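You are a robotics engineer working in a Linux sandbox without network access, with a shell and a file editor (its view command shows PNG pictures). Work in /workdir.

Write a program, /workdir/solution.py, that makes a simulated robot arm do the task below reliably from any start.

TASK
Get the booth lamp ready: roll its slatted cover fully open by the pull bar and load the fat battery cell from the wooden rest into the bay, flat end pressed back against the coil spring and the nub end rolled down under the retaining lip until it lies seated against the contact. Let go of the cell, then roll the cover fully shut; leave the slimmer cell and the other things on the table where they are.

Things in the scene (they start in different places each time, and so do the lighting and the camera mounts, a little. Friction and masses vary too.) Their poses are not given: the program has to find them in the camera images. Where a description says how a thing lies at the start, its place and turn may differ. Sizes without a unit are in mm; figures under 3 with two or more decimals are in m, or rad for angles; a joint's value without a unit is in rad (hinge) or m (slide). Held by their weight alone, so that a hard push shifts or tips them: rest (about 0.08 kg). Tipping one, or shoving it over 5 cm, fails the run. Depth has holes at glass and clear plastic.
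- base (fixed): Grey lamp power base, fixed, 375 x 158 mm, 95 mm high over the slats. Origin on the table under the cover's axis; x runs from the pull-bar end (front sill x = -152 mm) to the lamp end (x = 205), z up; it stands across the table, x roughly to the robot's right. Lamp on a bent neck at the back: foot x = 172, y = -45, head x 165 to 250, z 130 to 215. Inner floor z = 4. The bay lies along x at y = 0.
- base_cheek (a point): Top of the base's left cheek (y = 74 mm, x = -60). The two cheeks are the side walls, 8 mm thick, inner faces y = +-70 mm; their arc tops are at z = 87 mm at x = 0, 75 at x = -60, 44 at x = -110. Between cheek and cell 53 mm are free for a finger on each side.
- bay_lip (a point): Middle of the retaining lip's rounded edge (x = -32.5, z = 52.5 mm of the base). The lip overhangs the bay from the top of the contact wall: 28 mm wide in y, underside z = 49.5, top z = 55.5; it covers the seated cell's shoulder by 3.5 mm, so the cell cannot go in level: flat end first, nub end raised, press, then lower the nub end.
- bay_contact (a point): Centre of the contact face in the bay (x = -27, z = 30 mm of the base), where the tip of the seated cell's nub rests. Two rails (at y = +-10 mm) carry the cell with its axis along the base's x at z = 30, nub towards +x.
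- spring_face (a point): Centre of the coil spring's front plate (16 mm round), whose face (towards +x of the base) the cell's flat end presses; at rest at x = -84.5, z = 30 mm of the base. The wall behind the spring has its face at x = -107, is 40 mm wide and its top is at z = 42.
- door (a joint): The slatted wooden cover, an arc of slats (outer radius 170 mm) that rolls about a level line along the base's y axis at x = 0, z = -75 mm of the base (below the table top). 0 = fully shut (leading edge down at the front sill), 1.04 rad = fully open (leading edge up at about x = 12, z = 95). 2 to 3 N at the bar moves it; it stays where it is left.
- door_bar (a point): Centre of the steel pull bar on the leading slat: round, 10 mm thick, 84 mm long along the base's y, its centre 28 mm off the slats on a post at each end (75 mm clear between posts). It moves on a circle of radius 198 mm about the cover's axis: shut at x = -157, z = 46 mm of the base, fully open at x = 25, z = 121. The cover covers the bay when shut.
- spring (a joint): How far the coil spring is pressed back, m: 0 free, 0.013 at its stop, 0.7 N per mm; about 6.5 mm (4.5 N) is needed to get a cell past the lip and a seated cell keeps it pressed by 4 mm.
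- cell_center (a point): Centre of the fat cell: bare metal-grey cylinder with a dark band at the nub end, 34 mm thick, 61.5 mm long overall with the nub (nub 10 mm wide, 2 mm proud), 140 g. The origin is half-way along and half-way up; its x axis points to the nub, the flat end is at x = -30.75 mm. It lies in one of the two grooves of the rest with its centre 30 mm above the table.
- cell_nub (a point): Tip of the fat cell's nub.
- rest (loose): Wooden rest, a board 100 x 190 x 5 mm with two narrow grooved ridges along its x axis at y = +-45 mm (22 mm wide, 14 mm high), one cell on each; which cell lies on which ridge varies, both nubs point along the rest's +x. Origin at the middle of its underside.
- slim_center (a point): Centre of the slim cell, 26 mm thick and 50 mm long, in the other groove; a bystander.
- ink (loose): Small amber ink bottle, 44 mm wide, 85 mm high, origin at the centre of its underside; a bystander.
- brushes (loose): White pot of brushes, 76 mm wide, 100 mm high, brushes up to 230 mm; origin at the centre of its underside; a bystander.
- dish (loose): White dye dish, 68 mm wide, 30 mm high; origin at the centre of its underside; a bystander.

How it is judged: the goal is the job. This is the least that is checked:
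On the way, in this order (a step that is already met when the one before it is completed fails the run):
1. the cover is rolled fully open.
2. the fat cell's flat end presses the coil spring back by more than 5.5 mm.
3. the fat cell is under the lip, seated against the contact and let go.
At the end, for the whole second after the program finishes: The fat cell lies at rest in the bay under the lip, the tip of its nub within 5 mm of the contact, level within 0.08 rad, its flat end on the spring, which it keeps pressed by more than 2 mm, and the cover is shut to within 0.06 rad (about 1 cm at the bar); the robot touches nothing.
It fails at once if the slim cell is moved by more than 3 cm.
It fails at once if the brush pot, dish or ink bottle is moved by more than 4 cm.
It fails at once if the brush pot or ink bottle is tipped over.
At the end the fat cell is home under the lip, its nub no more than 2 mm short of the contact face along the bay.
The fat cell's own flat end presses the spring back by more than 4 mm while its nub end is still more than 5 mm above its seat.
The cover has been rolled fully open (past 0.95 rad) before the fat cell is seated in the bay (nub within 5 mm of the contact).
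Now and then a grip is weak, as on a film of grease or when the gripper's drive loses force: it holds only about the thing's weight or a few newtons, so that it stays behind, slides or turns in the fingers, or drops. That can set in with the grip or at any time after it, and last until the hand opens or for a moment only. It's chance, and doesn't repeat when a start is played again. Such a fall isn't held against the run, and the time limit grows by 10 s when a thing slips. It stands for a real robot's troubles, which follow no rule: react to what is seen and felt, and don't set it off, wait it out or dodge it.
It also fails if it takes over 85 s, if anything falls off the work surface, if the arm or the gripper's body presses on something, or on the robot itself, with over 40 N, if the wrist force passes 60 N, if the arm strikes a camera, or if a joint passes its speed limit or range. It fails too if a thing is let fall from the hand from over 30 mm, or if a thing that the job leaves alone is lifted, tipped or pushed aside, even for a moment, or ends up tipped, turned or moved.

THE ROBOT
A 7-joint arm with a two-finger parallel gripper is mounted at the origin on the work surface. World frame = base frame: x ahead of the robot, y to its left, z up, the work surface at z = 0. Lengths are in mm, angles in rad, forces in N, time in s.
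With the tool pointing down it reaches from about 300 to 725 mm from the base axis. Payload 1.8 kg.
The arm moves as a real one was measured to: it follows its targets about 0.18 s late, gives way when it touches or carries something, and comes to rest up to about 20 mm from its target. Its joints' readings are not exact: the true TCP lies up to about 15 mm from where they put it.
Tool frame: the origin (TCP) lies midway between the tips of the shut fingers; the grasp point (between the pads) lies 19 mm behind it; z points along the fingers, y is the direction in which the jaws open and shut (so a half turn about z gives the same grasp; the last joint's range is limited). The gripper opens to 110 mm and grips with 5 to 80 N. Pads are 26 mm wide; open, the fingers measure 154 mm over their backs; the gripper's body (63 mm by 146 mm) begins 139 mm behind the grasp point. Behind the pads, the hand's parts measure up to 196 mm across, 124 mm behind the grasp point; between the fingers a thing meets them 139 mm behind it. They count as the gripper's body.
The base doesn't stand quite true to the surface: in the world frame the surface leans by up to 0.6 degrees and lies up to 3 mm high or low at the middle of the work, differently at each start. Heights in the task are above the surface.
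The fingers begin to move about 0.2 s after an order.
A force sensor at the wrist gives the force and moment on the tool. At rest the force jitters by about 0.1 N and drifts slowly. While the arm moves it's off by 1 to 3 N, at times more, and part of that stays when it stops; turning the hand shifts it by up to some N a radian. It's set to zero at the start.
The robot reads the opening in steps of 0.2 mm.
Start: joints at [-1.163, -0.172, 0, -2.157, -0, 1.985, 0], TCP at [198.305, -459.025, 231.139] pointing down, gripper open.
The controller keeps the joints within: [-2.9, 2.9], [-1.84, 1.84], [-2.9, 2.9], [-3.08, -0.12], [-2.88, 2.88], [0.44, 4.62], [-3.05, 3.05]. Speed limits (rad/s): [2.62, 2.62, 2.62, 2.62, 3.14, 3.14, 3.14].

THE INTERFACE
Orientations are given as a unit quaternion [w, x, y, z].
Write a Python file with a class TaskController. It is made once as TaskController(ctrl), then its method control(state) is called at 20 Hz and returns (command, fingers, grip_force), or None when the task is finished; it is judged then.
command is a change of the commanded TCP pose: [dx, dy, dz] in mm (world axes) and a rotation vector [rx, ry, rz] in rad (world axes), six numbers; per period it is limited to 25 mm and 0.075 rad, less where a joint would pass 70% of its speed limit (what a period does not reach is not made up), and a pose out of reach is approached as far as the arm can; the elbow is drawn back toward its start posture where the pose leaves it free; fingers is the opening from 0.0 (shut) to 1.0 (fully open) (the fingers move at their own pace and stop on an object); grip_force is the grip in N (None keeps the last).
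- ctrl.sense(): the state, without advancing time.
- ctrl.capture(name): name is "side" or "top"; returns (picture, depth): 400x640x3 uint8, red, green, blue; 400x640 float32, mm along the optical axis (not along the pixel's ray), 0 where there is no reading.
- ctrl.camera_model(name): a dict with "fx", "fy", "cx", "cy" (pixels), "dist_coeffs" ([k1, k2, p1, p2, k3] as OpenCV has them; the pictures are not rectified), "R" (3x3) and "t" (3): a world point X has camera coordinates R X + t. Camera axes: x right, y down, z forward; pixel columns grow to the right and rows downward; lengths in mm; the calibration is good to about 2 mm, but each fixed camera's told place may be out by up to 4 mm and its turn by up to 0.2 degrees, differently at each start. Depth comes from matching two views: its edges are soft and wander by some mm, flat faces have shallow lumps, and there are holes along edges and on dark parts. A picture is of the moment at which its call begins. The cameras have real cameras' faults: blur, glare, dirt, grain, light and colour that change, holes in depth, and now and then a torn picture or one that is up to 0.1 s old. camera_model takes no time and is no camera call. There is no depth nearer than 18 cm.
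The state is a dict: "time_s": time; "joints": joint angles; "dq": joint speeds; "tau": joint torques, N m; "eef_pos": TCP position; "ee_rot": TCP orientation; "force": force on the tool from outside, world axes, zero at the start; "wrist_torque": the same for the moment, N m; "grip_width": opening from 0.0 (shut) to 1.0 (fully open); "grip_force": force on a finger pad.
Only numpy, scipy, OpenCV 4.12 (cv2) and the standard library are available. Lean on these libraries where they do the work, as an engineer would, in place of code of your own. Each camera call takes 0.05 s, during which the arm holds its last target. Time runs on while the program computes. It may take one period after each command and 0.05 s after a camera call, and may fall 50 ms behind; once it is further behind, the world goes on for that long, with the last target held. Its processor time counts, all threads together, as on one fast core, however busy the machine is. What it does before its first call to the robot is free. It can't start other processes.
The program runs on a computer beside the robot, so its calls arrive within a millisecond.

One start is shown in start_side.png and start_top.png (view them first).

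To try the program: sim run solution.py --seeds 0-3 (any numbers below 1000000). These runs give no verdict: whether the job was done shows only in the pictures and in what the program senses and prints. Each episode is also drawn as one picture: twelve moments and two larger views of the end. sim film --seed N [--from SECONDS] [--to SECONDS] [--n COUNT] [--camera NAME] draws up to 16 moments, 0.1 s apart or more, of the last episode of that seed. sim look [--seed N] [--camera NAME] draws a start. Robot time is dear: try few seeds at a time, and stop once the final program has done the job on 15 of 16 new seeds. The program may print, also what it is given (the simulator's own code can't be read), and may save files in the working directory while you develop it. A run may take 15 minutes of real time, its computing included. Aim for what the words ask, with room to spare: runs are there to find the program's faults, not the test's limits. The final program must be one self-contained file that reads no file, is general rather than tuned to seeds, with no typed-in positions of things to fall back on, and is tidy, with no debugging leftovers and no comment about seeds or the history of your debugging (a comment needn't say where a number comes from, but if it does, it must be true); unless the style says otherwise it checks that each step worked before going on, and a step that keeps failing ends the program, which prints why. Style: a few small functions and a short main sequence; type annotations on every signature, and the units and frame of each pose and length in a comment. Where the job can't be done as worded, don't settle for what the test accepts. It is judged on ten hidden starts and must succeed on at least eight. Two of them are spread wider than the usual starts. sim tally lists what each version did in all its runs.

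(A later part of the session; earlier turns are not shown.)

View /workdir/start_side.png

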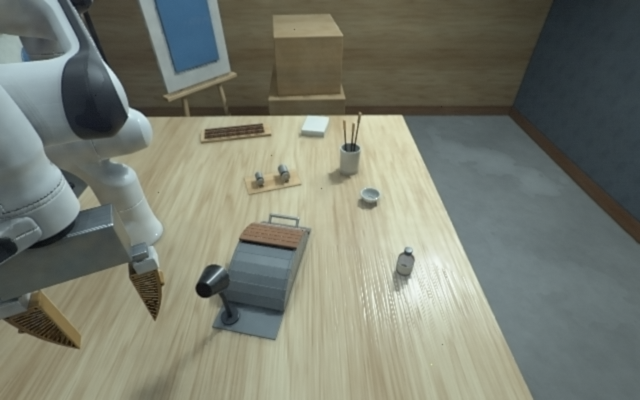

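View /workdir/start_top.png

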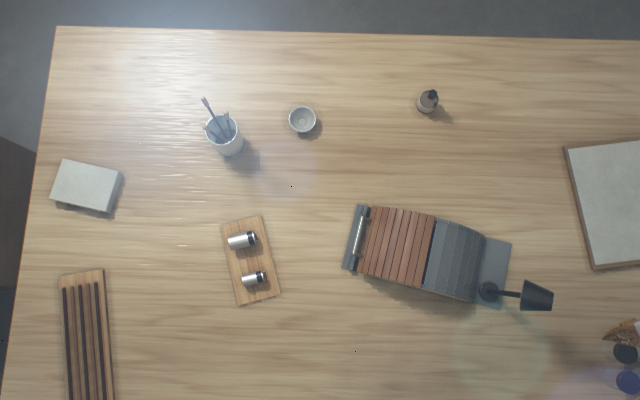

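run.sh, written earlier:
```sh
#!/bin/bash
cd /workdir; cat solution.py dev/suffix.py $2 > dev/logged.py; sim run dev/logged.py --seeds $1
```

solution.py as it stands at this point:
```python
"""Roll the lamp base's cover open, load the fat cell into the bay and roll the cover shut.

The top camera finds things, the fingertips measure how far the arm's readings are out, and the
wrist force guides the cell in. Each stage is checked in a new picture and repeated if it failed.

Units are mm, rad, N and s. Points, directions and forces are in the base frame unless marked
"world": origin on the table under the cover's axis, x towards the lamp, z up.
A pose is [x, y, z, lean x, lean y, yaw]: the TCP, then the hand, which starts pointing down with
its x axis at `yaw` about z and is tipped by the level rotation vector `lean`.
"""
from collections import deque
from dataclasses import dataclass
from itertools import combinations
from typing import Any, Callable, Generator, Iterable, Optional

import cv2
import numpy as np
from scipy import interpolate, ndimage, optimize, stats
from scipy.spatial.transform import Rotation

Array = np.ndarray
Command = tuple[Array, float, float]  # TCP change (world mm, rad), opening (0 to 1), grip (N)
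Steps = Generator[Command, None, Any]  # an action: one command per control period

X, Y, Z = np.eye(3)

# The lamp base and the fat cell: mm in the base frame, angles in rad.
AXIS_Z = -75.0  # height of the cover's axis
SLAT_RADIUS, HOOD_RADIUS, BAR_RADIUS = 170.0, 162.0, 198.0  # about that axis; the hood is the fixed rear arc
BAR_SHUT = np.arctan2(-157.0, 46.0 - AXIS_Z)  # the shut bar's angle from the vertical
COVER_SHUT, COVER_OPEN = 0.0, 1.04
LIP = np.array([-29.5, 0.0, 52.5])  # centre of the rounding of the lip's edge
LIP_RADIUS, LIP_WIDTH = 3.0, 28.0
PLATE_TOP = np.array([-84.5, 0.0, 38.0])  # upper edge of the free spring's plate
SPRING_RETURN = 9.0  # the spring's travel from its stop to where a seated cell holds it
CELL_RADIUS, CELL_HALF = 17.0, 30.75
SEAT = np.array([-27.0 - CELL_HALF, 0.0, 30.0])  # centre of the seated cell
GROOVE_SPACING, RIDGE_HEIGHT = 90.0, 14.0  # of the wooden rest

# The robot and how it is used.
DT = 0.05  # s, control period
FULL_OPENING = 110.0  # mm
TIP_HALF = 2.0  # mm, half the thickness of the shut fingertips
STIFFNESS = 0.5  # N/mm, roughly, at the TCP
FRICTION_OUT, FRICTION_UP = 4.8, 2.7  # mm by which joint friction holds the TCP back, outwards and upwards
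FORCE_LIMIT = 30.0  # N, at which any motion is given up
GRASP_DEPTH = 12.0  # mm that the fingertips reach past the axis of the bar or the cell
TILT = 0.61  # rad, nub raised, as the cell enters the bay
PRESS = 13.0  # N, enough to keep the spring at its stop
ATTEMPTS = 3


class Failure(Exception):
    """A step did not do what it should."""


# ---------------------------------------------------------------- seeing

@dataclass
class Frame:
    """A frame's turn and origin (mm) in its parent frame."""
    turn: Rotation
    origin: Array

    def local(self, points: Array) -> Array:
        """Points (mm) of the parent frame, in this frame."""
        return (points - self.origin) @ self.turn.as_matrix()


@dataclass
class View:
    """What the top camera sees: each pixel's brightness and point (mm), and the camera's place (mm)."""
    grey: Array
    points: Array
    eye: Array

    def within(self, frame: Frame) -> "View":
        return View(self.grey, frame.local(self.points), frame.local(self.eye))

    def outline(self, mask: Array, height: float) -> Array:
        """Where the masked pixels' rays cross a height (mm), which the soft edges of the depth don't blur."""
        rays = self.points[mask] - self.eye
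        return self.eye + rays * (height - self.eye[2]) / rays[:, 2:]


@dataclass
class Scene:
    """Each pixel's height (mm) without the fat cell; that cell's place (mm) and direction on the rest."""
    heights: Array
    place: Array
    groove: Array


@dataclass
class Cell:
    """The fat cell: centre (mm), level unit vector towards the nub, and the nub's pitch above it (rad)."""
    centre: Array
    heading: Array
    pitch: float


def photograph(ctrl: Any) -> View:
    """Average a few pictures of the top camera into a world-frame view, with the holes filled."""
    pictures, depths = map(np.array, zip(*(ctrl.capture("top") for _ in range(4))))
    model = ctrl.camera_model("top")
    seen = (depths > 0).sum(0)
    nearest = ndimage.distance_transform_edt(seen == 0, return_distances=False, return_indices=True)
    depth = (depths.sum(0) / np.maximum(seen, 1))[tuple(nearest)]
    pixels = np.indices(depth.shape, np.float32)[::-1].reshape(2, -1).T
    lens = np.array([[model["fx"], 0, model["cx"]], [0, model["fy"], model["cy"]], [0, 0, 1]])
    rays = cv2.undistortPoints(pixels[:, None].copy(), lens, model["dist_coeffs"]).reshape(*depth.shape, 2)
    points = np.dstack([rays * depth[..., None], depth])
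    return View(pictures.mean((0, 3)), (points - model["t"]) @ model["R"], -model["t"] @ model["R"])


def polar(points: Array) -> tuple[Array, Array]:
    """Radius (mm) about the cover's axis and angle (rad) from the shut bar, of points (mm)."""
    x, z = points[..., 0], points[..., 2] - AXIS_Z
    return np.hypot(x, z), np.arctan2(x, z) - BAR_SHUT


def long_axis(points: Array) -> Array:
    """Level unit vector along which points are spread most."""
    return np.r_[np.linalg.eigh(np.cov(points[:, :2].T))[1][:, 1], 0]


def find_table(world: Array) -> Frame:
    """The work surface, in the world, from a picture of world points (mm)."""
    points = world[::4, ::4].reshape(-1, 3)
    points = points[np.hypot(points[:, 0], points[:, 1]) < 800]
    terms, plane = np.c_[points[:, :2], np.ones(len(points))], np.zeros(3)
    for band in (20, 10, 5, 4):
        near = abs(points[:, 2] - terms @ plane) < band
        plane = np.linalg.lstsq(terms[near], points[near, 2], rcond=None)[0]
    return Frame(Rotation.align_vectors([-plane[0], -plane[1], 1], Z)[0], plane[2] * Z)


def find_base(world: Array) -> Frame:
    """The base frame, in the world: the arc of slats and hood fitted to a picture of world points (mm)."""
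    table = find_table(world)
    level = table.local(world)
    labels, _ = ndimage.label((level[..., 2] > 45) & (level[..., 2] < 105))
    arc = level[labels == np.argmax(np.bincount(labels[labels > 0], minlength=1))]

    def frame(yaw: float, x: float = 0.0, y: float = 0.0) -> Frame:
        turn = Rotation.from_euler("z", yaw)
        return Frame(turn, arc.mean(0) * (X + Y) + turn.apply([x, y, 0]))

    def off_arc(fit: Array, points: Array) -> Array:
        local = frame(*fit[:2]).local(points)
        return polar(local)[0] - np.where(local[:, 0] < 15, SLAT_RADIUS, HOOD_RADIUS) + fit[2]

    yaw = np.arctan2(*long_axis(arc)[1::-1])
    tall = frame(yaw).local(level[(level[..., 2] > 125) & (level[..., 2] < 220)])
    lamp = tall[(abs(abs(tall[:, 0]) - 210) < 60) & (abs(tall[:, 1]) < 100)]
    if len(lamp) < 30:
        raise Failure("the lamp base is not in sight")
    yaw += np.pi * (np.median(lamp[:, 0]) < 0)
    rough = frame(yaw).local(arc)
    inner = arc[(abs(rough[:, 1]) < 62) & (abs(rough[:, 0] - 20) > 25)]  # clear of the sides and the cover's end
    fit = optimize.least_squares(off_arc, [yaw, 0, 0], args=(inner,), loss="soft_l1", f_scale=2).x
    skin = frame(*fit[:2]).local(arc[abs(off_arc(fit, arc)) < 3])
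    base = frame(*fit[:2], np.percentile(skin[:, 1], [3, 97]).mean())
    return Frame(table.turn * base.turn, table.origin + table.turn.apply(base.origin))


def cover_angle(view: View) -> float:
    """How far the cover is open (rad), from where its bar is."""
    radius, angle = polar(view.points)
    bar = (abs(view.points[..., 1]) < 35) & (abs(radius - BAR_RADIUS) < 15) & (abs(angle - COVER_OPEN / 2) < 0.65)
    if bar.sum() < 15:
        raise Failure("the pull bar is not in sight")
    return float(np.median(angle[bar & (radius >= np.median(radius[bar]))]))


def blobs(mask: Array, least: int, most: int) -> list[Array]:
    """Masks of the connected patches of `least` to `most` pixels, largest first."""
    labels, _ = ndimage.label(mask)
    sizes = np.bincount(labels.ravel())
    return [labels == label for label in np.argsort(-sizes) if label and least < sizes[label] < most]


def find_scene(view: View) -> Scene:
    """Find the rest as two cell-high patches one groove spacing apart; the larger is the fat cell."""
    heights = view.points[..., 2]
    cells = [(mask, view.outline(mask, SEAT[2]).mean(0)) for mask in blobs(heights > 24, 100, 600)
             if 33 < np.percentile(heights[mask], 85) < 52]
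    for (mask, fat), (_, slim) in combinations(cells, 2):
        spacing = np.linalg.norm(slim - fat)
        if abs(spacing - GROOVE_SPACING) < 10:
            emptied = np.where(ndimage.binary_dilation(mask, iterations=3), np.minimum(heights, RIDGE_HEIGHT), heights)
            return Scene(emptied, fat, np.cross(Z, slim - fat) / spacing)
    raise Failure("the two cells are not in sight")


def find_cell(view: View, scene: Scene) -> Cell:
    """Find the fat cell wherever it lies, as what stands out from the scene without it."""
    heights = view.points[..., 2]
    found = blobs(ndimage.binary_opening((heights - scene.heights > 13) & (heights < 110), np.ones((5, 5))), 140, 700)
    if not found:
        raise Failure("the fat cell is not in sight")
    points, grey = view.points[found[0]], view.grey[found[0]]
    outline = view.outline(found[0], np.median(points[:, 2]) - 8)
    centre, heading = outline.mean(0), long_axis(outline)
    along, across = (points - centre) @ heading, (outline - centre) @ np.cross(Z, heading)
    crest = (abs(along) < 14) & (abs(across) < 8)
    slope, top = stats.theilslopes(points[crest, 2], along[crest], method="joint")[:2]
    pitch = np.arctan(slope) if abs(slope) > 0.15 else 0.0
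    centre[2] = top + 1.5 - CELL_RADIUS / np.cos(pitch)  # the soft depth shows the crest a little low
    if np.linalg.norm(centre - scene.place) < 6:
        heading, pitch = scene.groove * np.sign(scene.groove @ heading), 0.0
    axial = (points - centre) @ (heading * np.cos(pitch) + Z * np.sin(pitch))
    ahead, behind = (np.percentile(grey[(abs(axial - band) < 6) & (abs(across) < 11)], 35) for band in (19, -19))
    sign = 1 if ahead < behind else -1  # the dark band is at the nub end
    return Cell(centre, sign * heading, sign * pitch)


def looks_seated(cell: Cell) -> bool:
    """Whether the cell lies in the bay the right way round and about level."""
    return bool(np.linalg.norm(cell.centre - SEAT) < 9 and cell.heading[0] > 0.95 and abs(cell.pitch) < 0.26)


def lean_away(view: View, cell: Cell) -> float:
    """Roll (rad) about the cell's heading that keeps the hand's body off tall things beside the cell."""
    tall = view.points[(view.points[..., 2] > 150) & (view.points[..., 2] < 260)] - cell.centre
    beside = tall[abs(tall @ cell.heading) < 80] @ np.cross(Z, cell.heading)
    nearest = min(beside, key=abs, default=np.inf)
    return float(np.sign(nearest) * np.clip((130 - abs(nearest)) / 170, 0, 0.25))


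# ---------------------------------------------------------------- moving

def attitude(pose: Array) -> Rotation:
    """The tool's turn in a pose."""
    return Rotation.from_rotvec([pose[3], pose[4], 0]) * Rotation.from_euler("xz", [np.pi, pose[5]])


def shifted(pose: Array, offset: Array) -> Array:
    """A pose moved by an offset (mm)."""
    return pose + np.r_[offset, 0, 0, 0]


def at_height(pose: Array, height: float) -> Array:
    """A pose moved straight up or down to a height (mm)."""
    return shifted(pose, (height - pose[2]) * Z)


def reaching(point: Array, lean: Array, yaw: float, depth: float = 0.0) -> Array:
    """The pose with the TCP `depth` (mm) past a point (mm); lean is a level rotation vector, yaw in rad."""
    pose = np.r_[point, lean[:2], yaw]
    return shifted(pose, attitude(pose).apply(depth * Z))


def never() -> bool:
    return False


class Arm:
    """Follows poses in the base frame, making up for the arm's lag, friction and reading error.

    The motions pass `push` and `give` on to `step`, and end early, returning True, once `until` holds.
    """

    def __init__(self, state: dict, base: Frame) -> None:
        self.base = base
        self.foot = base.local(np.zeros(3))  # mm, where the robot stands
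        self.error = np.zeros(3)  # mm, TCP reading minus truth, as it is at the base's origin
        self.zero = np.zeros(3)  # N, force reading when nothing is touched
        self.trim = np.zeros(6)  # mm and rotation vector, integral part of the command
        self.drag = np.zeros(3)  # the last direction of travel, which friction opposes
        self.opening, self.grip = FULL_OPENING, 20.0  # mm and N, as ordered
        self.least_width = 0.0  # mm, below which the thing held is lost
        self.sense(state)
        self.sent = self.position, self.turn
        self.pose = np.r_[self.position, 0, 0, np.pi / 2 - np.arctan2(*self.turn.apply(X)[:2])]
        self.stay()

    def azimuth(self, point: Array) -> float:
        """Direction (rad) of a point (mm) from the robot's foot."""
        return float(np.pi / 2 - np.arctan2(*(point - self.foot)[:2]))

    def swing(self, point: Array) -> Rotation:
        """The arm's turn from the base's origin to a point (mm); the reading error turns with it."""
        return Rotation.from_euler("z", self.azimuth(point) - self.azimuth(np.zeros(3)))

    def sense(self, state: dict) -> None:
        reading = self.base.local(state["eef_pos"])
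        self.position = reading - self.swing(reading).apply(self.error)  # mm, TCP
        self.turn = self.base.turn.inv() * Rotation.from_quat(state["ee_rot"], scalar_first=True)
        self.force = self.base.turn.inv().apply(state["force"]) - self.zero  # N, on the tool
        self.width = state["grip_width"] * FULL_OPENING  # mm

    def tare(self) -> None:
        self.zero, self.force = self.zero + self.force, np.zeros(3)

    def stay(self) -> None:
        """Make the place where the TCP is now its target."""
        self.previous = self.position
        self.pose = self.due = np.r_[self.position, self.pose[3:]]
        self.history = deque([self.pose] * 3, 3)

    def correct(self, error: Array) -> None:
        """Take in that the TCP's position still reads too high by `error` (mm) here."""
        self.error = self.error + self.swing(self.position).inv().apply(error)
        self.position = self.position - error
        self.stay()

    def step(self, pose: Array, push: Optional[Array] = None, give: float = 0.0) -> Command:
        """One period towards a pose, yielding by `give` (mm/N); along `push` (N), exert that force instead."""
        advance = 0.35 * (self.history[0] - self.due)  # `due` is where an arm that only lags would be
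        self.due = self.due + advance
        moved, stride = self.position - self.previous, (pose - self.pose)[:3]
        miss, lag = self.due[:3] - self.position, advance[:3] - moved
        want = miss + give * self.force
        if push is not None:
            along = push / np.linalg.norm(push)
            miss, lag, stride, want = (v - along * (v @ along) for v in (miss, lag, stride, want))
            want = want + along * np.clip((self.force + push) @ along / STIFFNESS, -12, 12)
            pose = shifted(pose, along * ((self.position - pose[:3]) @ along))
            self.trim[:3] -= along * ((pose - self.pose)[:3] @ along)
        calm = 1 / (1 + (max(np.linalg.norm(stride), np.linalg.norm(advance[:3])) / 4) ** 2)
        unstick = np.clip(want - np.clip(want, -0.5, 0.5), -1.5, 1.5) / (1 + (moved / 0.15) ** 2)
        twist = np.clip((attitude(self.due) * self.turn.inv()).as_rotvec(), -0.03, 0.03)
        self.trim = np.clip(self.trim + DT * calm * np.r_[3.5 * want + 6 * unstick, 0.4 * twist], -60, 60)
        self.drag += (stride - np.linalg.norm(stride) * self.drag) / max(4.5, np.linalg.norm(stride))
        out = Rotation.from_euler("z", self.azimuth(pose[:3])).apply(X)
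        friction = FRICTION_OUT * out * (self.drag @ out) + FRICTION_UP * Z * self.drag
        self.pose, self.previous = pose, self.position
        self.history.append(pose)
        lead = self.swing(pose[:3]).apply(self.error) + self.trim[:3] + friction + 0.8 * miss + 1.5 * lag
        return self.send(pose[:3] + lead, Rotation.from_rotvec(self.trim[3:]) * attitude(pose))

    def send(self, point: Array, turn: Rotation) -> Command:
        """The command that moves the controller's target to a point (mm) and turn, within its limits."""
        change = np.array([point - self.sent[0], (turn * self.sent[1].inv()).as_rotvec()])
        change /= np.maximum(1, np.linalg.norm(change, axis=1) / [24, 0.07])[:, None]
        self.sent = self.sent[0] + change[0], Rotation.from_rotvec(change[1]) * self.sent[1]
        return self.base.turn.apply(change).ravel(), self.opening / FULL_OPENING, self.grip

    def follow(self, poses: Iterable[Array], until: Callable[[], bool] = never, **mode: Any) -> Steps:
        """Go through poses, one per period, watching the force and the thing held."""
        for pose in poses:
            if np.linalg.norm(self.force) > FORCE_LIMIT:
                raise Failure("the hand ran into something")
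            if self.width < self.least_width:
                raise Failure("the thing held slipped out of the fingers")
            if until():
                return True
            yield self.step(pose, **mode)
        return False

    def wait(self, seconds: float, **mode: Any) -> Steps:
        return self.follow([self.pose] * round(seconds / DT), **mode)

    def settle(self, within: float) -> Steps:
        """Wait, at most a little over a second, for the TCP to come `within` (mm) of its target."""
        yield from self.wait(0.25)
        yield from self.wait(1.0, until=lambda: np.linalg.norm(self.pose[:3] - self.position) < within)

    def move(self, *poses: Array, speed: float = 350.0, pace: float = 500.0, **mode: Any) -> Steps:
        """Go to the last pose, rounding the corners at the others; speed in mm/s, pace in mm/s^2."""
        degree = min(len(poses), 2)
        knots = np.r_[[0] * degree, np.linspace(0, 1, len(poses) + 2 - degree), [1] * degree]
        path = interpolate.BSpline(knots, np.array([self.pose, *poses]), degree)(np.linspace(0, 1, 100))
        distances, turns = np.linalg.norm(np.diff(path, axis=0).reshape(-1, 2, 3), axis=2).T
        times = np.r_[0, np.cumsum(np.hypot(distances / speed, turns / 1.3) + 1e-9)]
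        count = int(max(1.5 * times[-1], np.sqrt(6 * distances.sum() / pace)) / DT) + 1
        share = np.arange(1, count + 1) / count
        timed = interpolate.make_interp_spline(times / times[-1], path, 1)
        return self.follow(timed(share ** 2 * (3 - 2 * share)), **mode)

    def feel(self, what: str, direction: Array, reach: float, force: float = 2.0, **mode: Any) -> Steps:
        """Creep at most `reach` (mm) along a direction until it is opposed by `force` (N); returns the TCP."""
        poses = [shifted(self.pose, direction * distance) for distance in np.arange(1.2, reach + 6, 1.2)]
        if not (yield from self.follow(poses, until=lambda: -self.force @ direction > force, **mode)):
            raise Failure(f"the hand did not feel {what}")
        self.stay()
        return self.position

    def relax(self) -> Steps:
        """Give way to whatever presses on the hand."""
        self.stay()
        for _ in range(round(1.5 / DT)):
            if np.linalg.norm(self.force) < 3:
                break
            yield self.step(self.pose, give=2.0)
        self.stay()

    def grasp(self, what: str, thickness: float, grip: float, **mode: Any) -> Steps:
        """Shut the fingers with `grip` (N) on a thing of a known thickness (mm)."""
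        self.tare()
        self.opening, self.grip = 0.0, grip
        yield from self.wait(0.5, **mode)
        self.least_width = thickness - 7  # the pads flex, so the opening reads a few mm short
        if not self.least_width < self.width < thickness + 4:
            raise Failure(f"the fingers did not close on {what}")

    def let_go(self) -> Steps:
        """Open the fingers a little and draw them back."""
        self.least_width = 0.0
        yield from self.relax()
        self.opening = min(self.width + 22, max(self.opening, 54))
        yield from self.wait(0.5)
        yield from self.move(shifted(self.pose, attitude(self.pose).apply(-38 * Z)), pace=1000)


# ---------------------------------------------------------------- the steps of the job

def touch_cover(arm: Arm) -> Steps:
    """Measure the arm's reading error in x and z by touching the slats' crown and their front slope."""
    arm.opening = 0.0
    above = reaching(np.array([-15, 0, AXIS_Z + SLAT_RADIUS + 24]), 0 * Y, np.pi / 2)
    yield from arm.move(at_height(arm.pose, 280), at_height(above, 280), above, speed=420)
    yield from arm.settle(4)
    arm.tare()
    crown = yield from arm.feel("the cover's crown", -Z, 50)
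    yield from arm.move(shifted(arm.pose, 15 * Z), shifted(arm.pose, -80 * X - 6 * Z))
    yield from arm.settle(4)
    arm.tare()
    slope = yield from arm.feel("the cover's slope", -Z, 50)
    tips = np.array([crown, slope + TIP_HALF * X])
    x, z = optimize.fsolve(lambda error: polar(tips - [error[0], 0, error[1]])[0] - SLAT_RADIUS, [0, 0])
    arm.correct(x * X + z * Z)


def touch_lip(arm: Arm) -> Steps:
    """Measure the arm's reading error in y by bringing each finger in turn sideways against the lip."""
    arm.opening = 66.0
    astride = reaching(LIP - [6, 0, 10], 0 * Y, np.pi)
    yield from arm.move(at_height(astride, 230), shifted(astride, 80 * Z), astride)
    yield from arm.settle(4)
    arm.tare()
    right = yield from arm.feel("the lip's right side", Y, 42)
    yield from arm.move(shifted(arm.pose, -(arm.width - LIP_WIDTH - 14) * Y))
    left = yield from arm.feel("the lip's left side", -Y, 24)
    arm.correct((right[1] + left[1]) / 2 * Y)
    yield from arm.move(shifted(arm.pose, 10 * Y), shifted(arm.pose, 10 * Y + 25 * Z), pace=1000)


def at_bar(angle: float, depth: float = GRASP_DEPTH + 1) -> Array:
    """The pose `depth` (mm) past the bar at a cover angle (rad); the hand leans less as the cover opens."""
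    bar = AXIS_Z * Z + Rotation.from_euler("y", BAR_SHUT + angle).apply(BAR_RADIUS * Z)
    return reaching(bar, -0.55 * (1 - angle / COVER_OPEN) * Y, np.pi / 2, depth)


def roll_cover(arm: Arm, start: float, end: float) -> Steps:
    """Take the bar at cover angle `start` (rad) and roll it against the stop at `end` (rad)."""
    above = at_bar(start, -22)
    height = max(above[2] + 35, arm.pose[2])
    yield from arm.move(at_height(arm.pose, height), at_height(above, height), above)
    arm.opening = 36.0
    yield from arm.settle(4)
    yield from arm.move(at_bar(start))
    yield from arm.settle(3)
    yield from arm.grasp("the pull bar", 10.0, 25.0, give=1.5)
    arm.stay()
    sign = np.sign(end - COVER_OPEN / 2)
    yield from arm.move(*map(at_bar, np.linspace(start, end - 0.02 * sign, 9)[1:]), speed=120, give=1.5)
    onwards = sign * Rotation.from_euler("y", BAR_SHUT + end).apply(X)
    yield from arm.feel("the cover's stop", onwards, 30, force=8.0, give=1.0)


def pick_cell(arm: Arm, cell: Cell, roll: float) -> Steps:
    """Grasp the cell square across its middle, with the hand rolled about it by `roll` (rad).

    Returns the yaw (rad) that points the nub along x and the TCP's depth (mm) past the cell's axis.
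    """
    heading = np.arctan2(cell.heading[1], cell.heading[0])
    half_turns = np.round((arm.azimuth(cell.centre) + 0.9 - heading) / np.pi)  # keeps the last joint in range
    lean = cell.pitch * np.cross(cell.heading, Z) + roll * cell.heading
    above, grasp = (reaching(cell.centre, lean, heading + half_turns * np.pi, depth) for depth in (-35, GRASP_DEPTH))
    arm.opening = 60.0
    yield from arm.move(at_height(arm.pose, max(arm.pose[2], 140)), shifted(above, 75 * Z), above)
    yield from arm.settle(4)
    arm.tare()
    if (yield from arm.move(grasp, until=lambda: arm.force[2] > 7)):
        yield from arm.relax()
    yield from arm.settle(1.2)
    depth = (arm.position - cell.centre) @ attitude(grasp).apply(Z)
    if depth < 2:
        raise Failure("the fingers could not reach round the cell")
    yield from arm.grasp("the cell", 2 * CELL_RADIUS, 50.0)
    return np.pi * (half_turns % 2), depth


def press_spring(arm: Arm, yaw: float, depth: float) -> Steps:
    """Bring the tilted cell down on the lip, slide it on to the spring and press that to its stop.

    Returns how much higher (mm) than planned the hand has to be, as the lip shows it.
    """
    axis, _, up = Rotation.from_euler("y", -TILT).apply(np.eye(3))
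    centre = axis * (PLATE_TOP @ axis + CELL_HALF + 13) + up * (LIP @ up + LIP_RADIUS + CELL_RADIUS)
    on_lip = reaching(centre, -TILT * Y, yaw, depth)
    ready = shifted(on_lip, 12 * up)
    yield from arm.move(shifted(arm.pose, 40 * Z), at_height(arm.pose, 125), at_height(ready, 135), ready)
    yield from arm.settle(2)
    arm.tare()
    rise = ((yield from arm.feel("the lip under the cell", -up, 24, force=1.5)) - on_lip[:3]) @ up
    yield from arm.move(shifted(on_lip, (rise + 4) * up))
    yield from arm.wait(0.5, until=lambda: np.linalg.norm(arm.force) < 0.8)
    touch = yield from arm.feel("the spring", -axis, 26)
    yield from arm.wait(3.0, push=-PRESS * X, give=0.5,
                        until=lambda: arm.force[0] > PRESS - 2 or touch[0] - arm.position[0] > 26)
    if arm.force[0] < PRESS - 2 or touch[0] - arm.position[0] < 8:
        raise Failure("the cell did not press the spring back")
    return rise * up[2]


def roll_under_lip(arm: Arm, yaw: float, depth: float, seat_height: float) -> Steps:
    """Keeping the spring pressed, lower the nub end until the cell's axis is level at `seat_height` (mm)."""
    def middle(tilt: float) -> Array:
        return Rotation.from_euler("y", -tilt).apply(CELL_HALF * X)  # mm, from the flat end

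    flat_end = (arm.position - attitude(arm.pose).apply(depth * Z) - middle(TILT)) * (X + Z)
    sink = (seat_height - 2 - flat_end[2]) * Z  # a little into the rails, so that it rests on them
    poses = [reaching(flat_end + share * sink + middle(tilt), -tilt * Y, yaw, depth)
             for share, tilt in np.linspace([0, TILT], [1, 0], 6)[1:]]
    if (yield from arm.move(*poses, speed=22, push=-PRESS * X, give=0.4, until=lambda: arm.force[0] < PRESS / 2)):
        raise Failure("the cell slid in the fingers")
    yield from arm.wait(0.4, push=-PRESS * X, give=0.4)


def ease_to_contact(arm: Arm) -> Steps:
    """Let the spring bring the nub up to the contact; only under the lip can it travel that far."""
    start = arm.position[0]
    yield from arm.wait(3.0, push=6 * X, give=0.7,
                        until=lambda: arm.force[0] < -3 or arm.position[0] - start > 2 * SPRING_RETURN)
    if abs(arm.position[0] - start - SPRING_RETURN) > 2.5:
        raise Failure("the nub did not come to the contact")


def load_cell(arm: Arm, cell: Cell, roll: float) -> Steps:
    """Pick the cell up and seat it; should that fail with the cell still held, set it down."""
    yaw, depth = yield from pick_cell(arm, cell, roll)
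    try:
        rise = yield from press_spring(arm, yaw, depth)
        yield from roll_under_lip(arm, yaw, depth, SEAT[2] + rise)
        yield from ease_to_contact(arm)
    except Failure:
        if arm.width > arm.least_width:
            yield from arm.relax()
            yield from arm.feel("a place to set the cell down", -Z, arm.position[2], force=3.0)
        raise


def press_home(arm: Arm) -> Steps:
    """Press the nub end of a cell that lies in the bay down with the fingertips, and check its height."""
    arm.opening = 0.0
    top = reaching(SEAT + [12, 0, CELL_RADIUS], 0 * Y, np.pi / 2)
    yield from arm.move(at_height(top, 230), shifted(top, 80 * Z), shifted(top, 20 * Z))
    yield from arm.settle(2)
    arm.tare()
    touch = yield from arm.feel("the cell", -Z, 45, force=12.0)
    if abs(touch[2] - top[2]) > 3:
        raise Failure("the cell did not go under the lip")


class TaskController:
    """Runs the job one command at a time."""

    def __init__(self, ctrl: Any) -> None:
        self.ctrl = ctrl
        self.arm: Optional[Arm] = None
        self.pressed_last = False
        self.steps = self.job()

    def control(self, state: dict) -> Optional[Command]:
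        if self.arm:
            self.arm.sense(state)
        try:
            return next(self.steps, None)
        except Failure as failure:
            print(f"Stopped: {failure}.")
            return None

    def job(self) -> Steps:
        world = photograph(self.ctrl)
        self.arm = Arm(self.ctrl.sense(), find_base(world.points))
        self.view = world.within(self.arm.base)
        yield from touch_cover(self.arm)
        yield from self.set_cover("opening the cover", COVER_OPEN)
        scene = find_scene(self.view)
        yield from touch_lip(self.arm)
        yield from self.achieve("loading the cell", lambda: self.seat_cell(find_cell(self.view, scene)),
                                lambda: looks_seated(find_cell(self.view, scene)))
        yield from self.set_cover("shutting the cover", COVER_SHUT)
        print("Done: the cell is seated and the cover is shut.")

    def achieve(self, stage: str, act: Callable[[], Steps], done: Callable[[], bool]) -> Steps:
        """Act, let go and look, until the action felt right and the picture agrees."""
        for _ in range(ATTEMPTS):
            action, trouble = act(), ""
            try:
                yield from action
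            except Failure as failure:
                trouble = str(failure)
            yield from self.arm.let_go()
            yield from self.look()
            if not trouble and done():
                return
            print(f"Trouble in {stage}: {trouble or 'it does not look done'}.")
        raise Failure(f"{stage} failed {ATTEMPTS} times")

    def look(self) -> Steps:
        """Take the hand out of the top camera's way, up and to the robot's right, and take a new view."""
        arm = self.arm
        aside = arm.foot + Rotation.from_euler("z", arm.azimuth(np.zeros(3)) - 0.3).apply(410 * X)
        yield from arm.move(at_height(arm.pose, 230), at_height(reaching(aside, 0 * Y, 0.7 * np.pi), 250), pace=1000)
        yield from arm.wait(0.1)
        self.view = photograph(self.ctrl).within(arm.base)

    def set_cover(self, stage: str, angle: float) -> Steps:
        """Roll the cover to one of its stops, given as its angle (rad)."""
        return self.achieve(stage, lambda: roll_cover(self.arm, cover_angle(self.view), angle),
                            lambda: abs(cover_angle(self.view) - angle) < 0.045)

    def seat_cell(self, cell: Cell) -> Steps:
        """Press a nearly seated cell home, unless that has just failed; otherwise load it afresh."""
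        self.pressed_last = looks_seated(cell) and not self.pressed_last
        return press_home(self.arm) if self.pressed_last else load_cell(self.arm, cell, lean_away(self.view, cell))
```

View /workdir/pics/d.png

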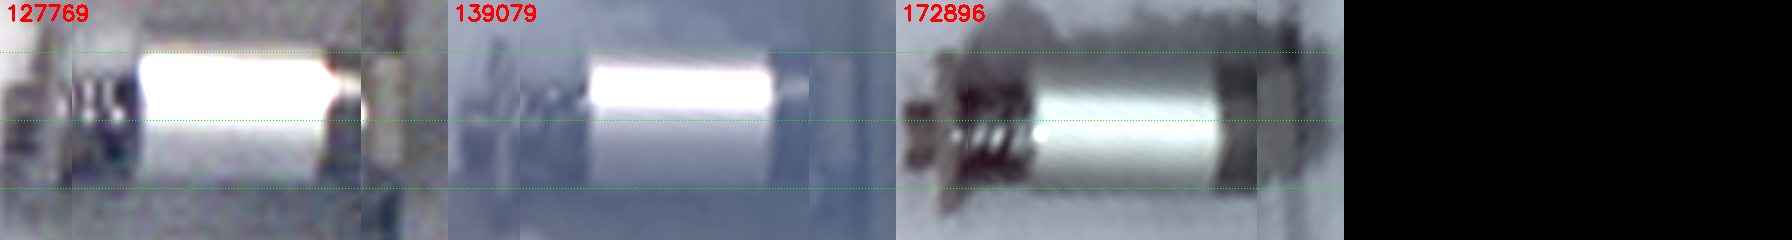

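```bash
cd /workdir; python3 - <<'E'
s=open('solution.py').read()
s=s.replace('''    yield from arm.move(shifted(arm.pose, -(arm.width - LIP_WIDTH - 14) * Y))
    left = yield from arm.feel("the lip's left side", -Y, 24)''','''    yield from arm.move(shifted(arm.pose, -20 * Y))
    left = yield from arm.feel("the lip's left side", -Y, 28)''').replace("LIP_RADIUS, LIP_WIDTH = 3.0, 28.0","LIP_RADIUS = 3.0")
s=s.replace("shifted(arm.pose, 10 * Y), shifted(arm.pose, 10 * Y + 25 * Z)","shifted(arm.pose, 12 * Y), shifted(arm.pose, 12 * Y + 25 * Z)")
s=s.replace("seat_height - 2 - flat_end","seat_height - 4 - flat_end").replace("speed=22, push","speed=19, push").replace("push=6 * X, give=0.7","push=6 * X, give=1.2")
open('solution.py','w').write(s)
def w(n,cond,act):
    open('dev/f_%s.py'%n,'w').write('''
_T={}
def FAULT(s,st,o):
    a=s.arm; w=' '.join(s.where()); t=st['time_s']
    if 't' not in _T and (%s): _T['t']=t; print('fault at',t,a.position)
    if 't' in _T and 'end' not in _T:
        dt=t-_T['t']
        if a.opening>0 : _T['end']=1; return o
        %s
    return o
'''%(cond,act))
w('drop',"'press_spring' in w and a.position[0]>-300","if dt<.3: return o[0],.38,o[2]")
w('weak',"'press_spring' in w","return o[0],o[1],5.")
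w('roll',"'roll_under' in w and a.pose[4]>-.5","return o[0],.3,5.")
w('bar',"'roll_cover' in w and a.least_width>0 and a.position[0]>-90","if dt<.7: return o[0],.8,o[2]")
w('hover',"'press_spring' in w and 'settle' in w","if dt<.3: return o[0],.34,o[2]")
w('press',"'press_spring' in w and a.force[0]>3 and a.position[2]<60","return o[0],.29,5.")
w('stay',"'press_spring' in w and a.position[2]>22","if dt<.4: return o[0],.34,o[2]")
E
dev/run.sh 8 dev/f_drop.py; dev/run.sh 9 dev/f_weak.py; dev/run.sh 10 dev/f_roll.py; dev/run.sh 11 dev/f_press.py
```

```text
seed 8: ran (58.65 s, 0.2 s of it while the program computed)
  peaks (forces smoothed over 0.04 s; joint_speed as a share of its limit): {'wrist_N': 18.36, 'joint_speed': 0.49}
  printed:
    fault at 26.0 [-299.8   71.5  113.6]
    Trouble in loading the cell: the thing held slipped out of the fingers.
    Done: the cell is seated and the cover is shut.
    tag 104602 error [8.3 3.2 1.4]
seed 8 drawn, picture: /workdir/pics/film_57_8.png
1 run
seed 9: ran (67.37 s, 0.27 s of it while the program computed)
  peaks (forces smoothed over 0.04 s; joint_speed as a share of its limit): {'wrist_N': 18.18, 'joint_speed': 0.43}
  printed:
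    fault at 26.2083 [-478.6   45.5   15.6]
    Trouble in loading the cell: the cell did not press the spring back.
    Done: the cell is seated and the cover is shut.
    tag 60767 error [15.3  0.4  2.2]
seed 9 drawn, picture: /workdir/pics/film_58_9.png
1 run
seed 10: ran (68.23 s, 0.23 s of it while the program computed)
  peaks (forces smoothed over 0.04 s; joint_speed as a share of its limit): {'wrist_N': 36.17, 'joint_speed': 0.38}
  printed:
    fault at 33.35 [-77.7   1.3  55.4]
    Trouble in loading the cell: the cell slid in the fingers.
    Trouble in loading the cell: the hand ran into something.
    Trouble in loading the cell: the hand ran into something.
    Stopped: loading the cell failed 3 times.
    tag 85294 error [ 9.9 10.   5.3]
seed 10 drawn, picture: /workdir/pics/film_59_10.png
1 run
seed 11: ran (69.37 s, 0.22 s of it while the program computed)
  peaks (forces smoothed over 0.04 s; joint_speed as a share of its limit): {'wrist_N': 31.97, 'joint_speed': 0.5}
  printed:
    fault at 30.85 [-63.8  -1.5  46.4]
    Trouble in loading the cell: the cell did not press the spring back.
    Trouble in loading the cell: the hand ran into something.
    Trouble in loading the cell: the hand ran into something.
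    Stopped: loading the cell failed 3 times.
    tag 133864 error [ 7.7 10.4  7.6]
seed 11 drawn, picture: /workdir/pics/film_60_11.png
1 run
```

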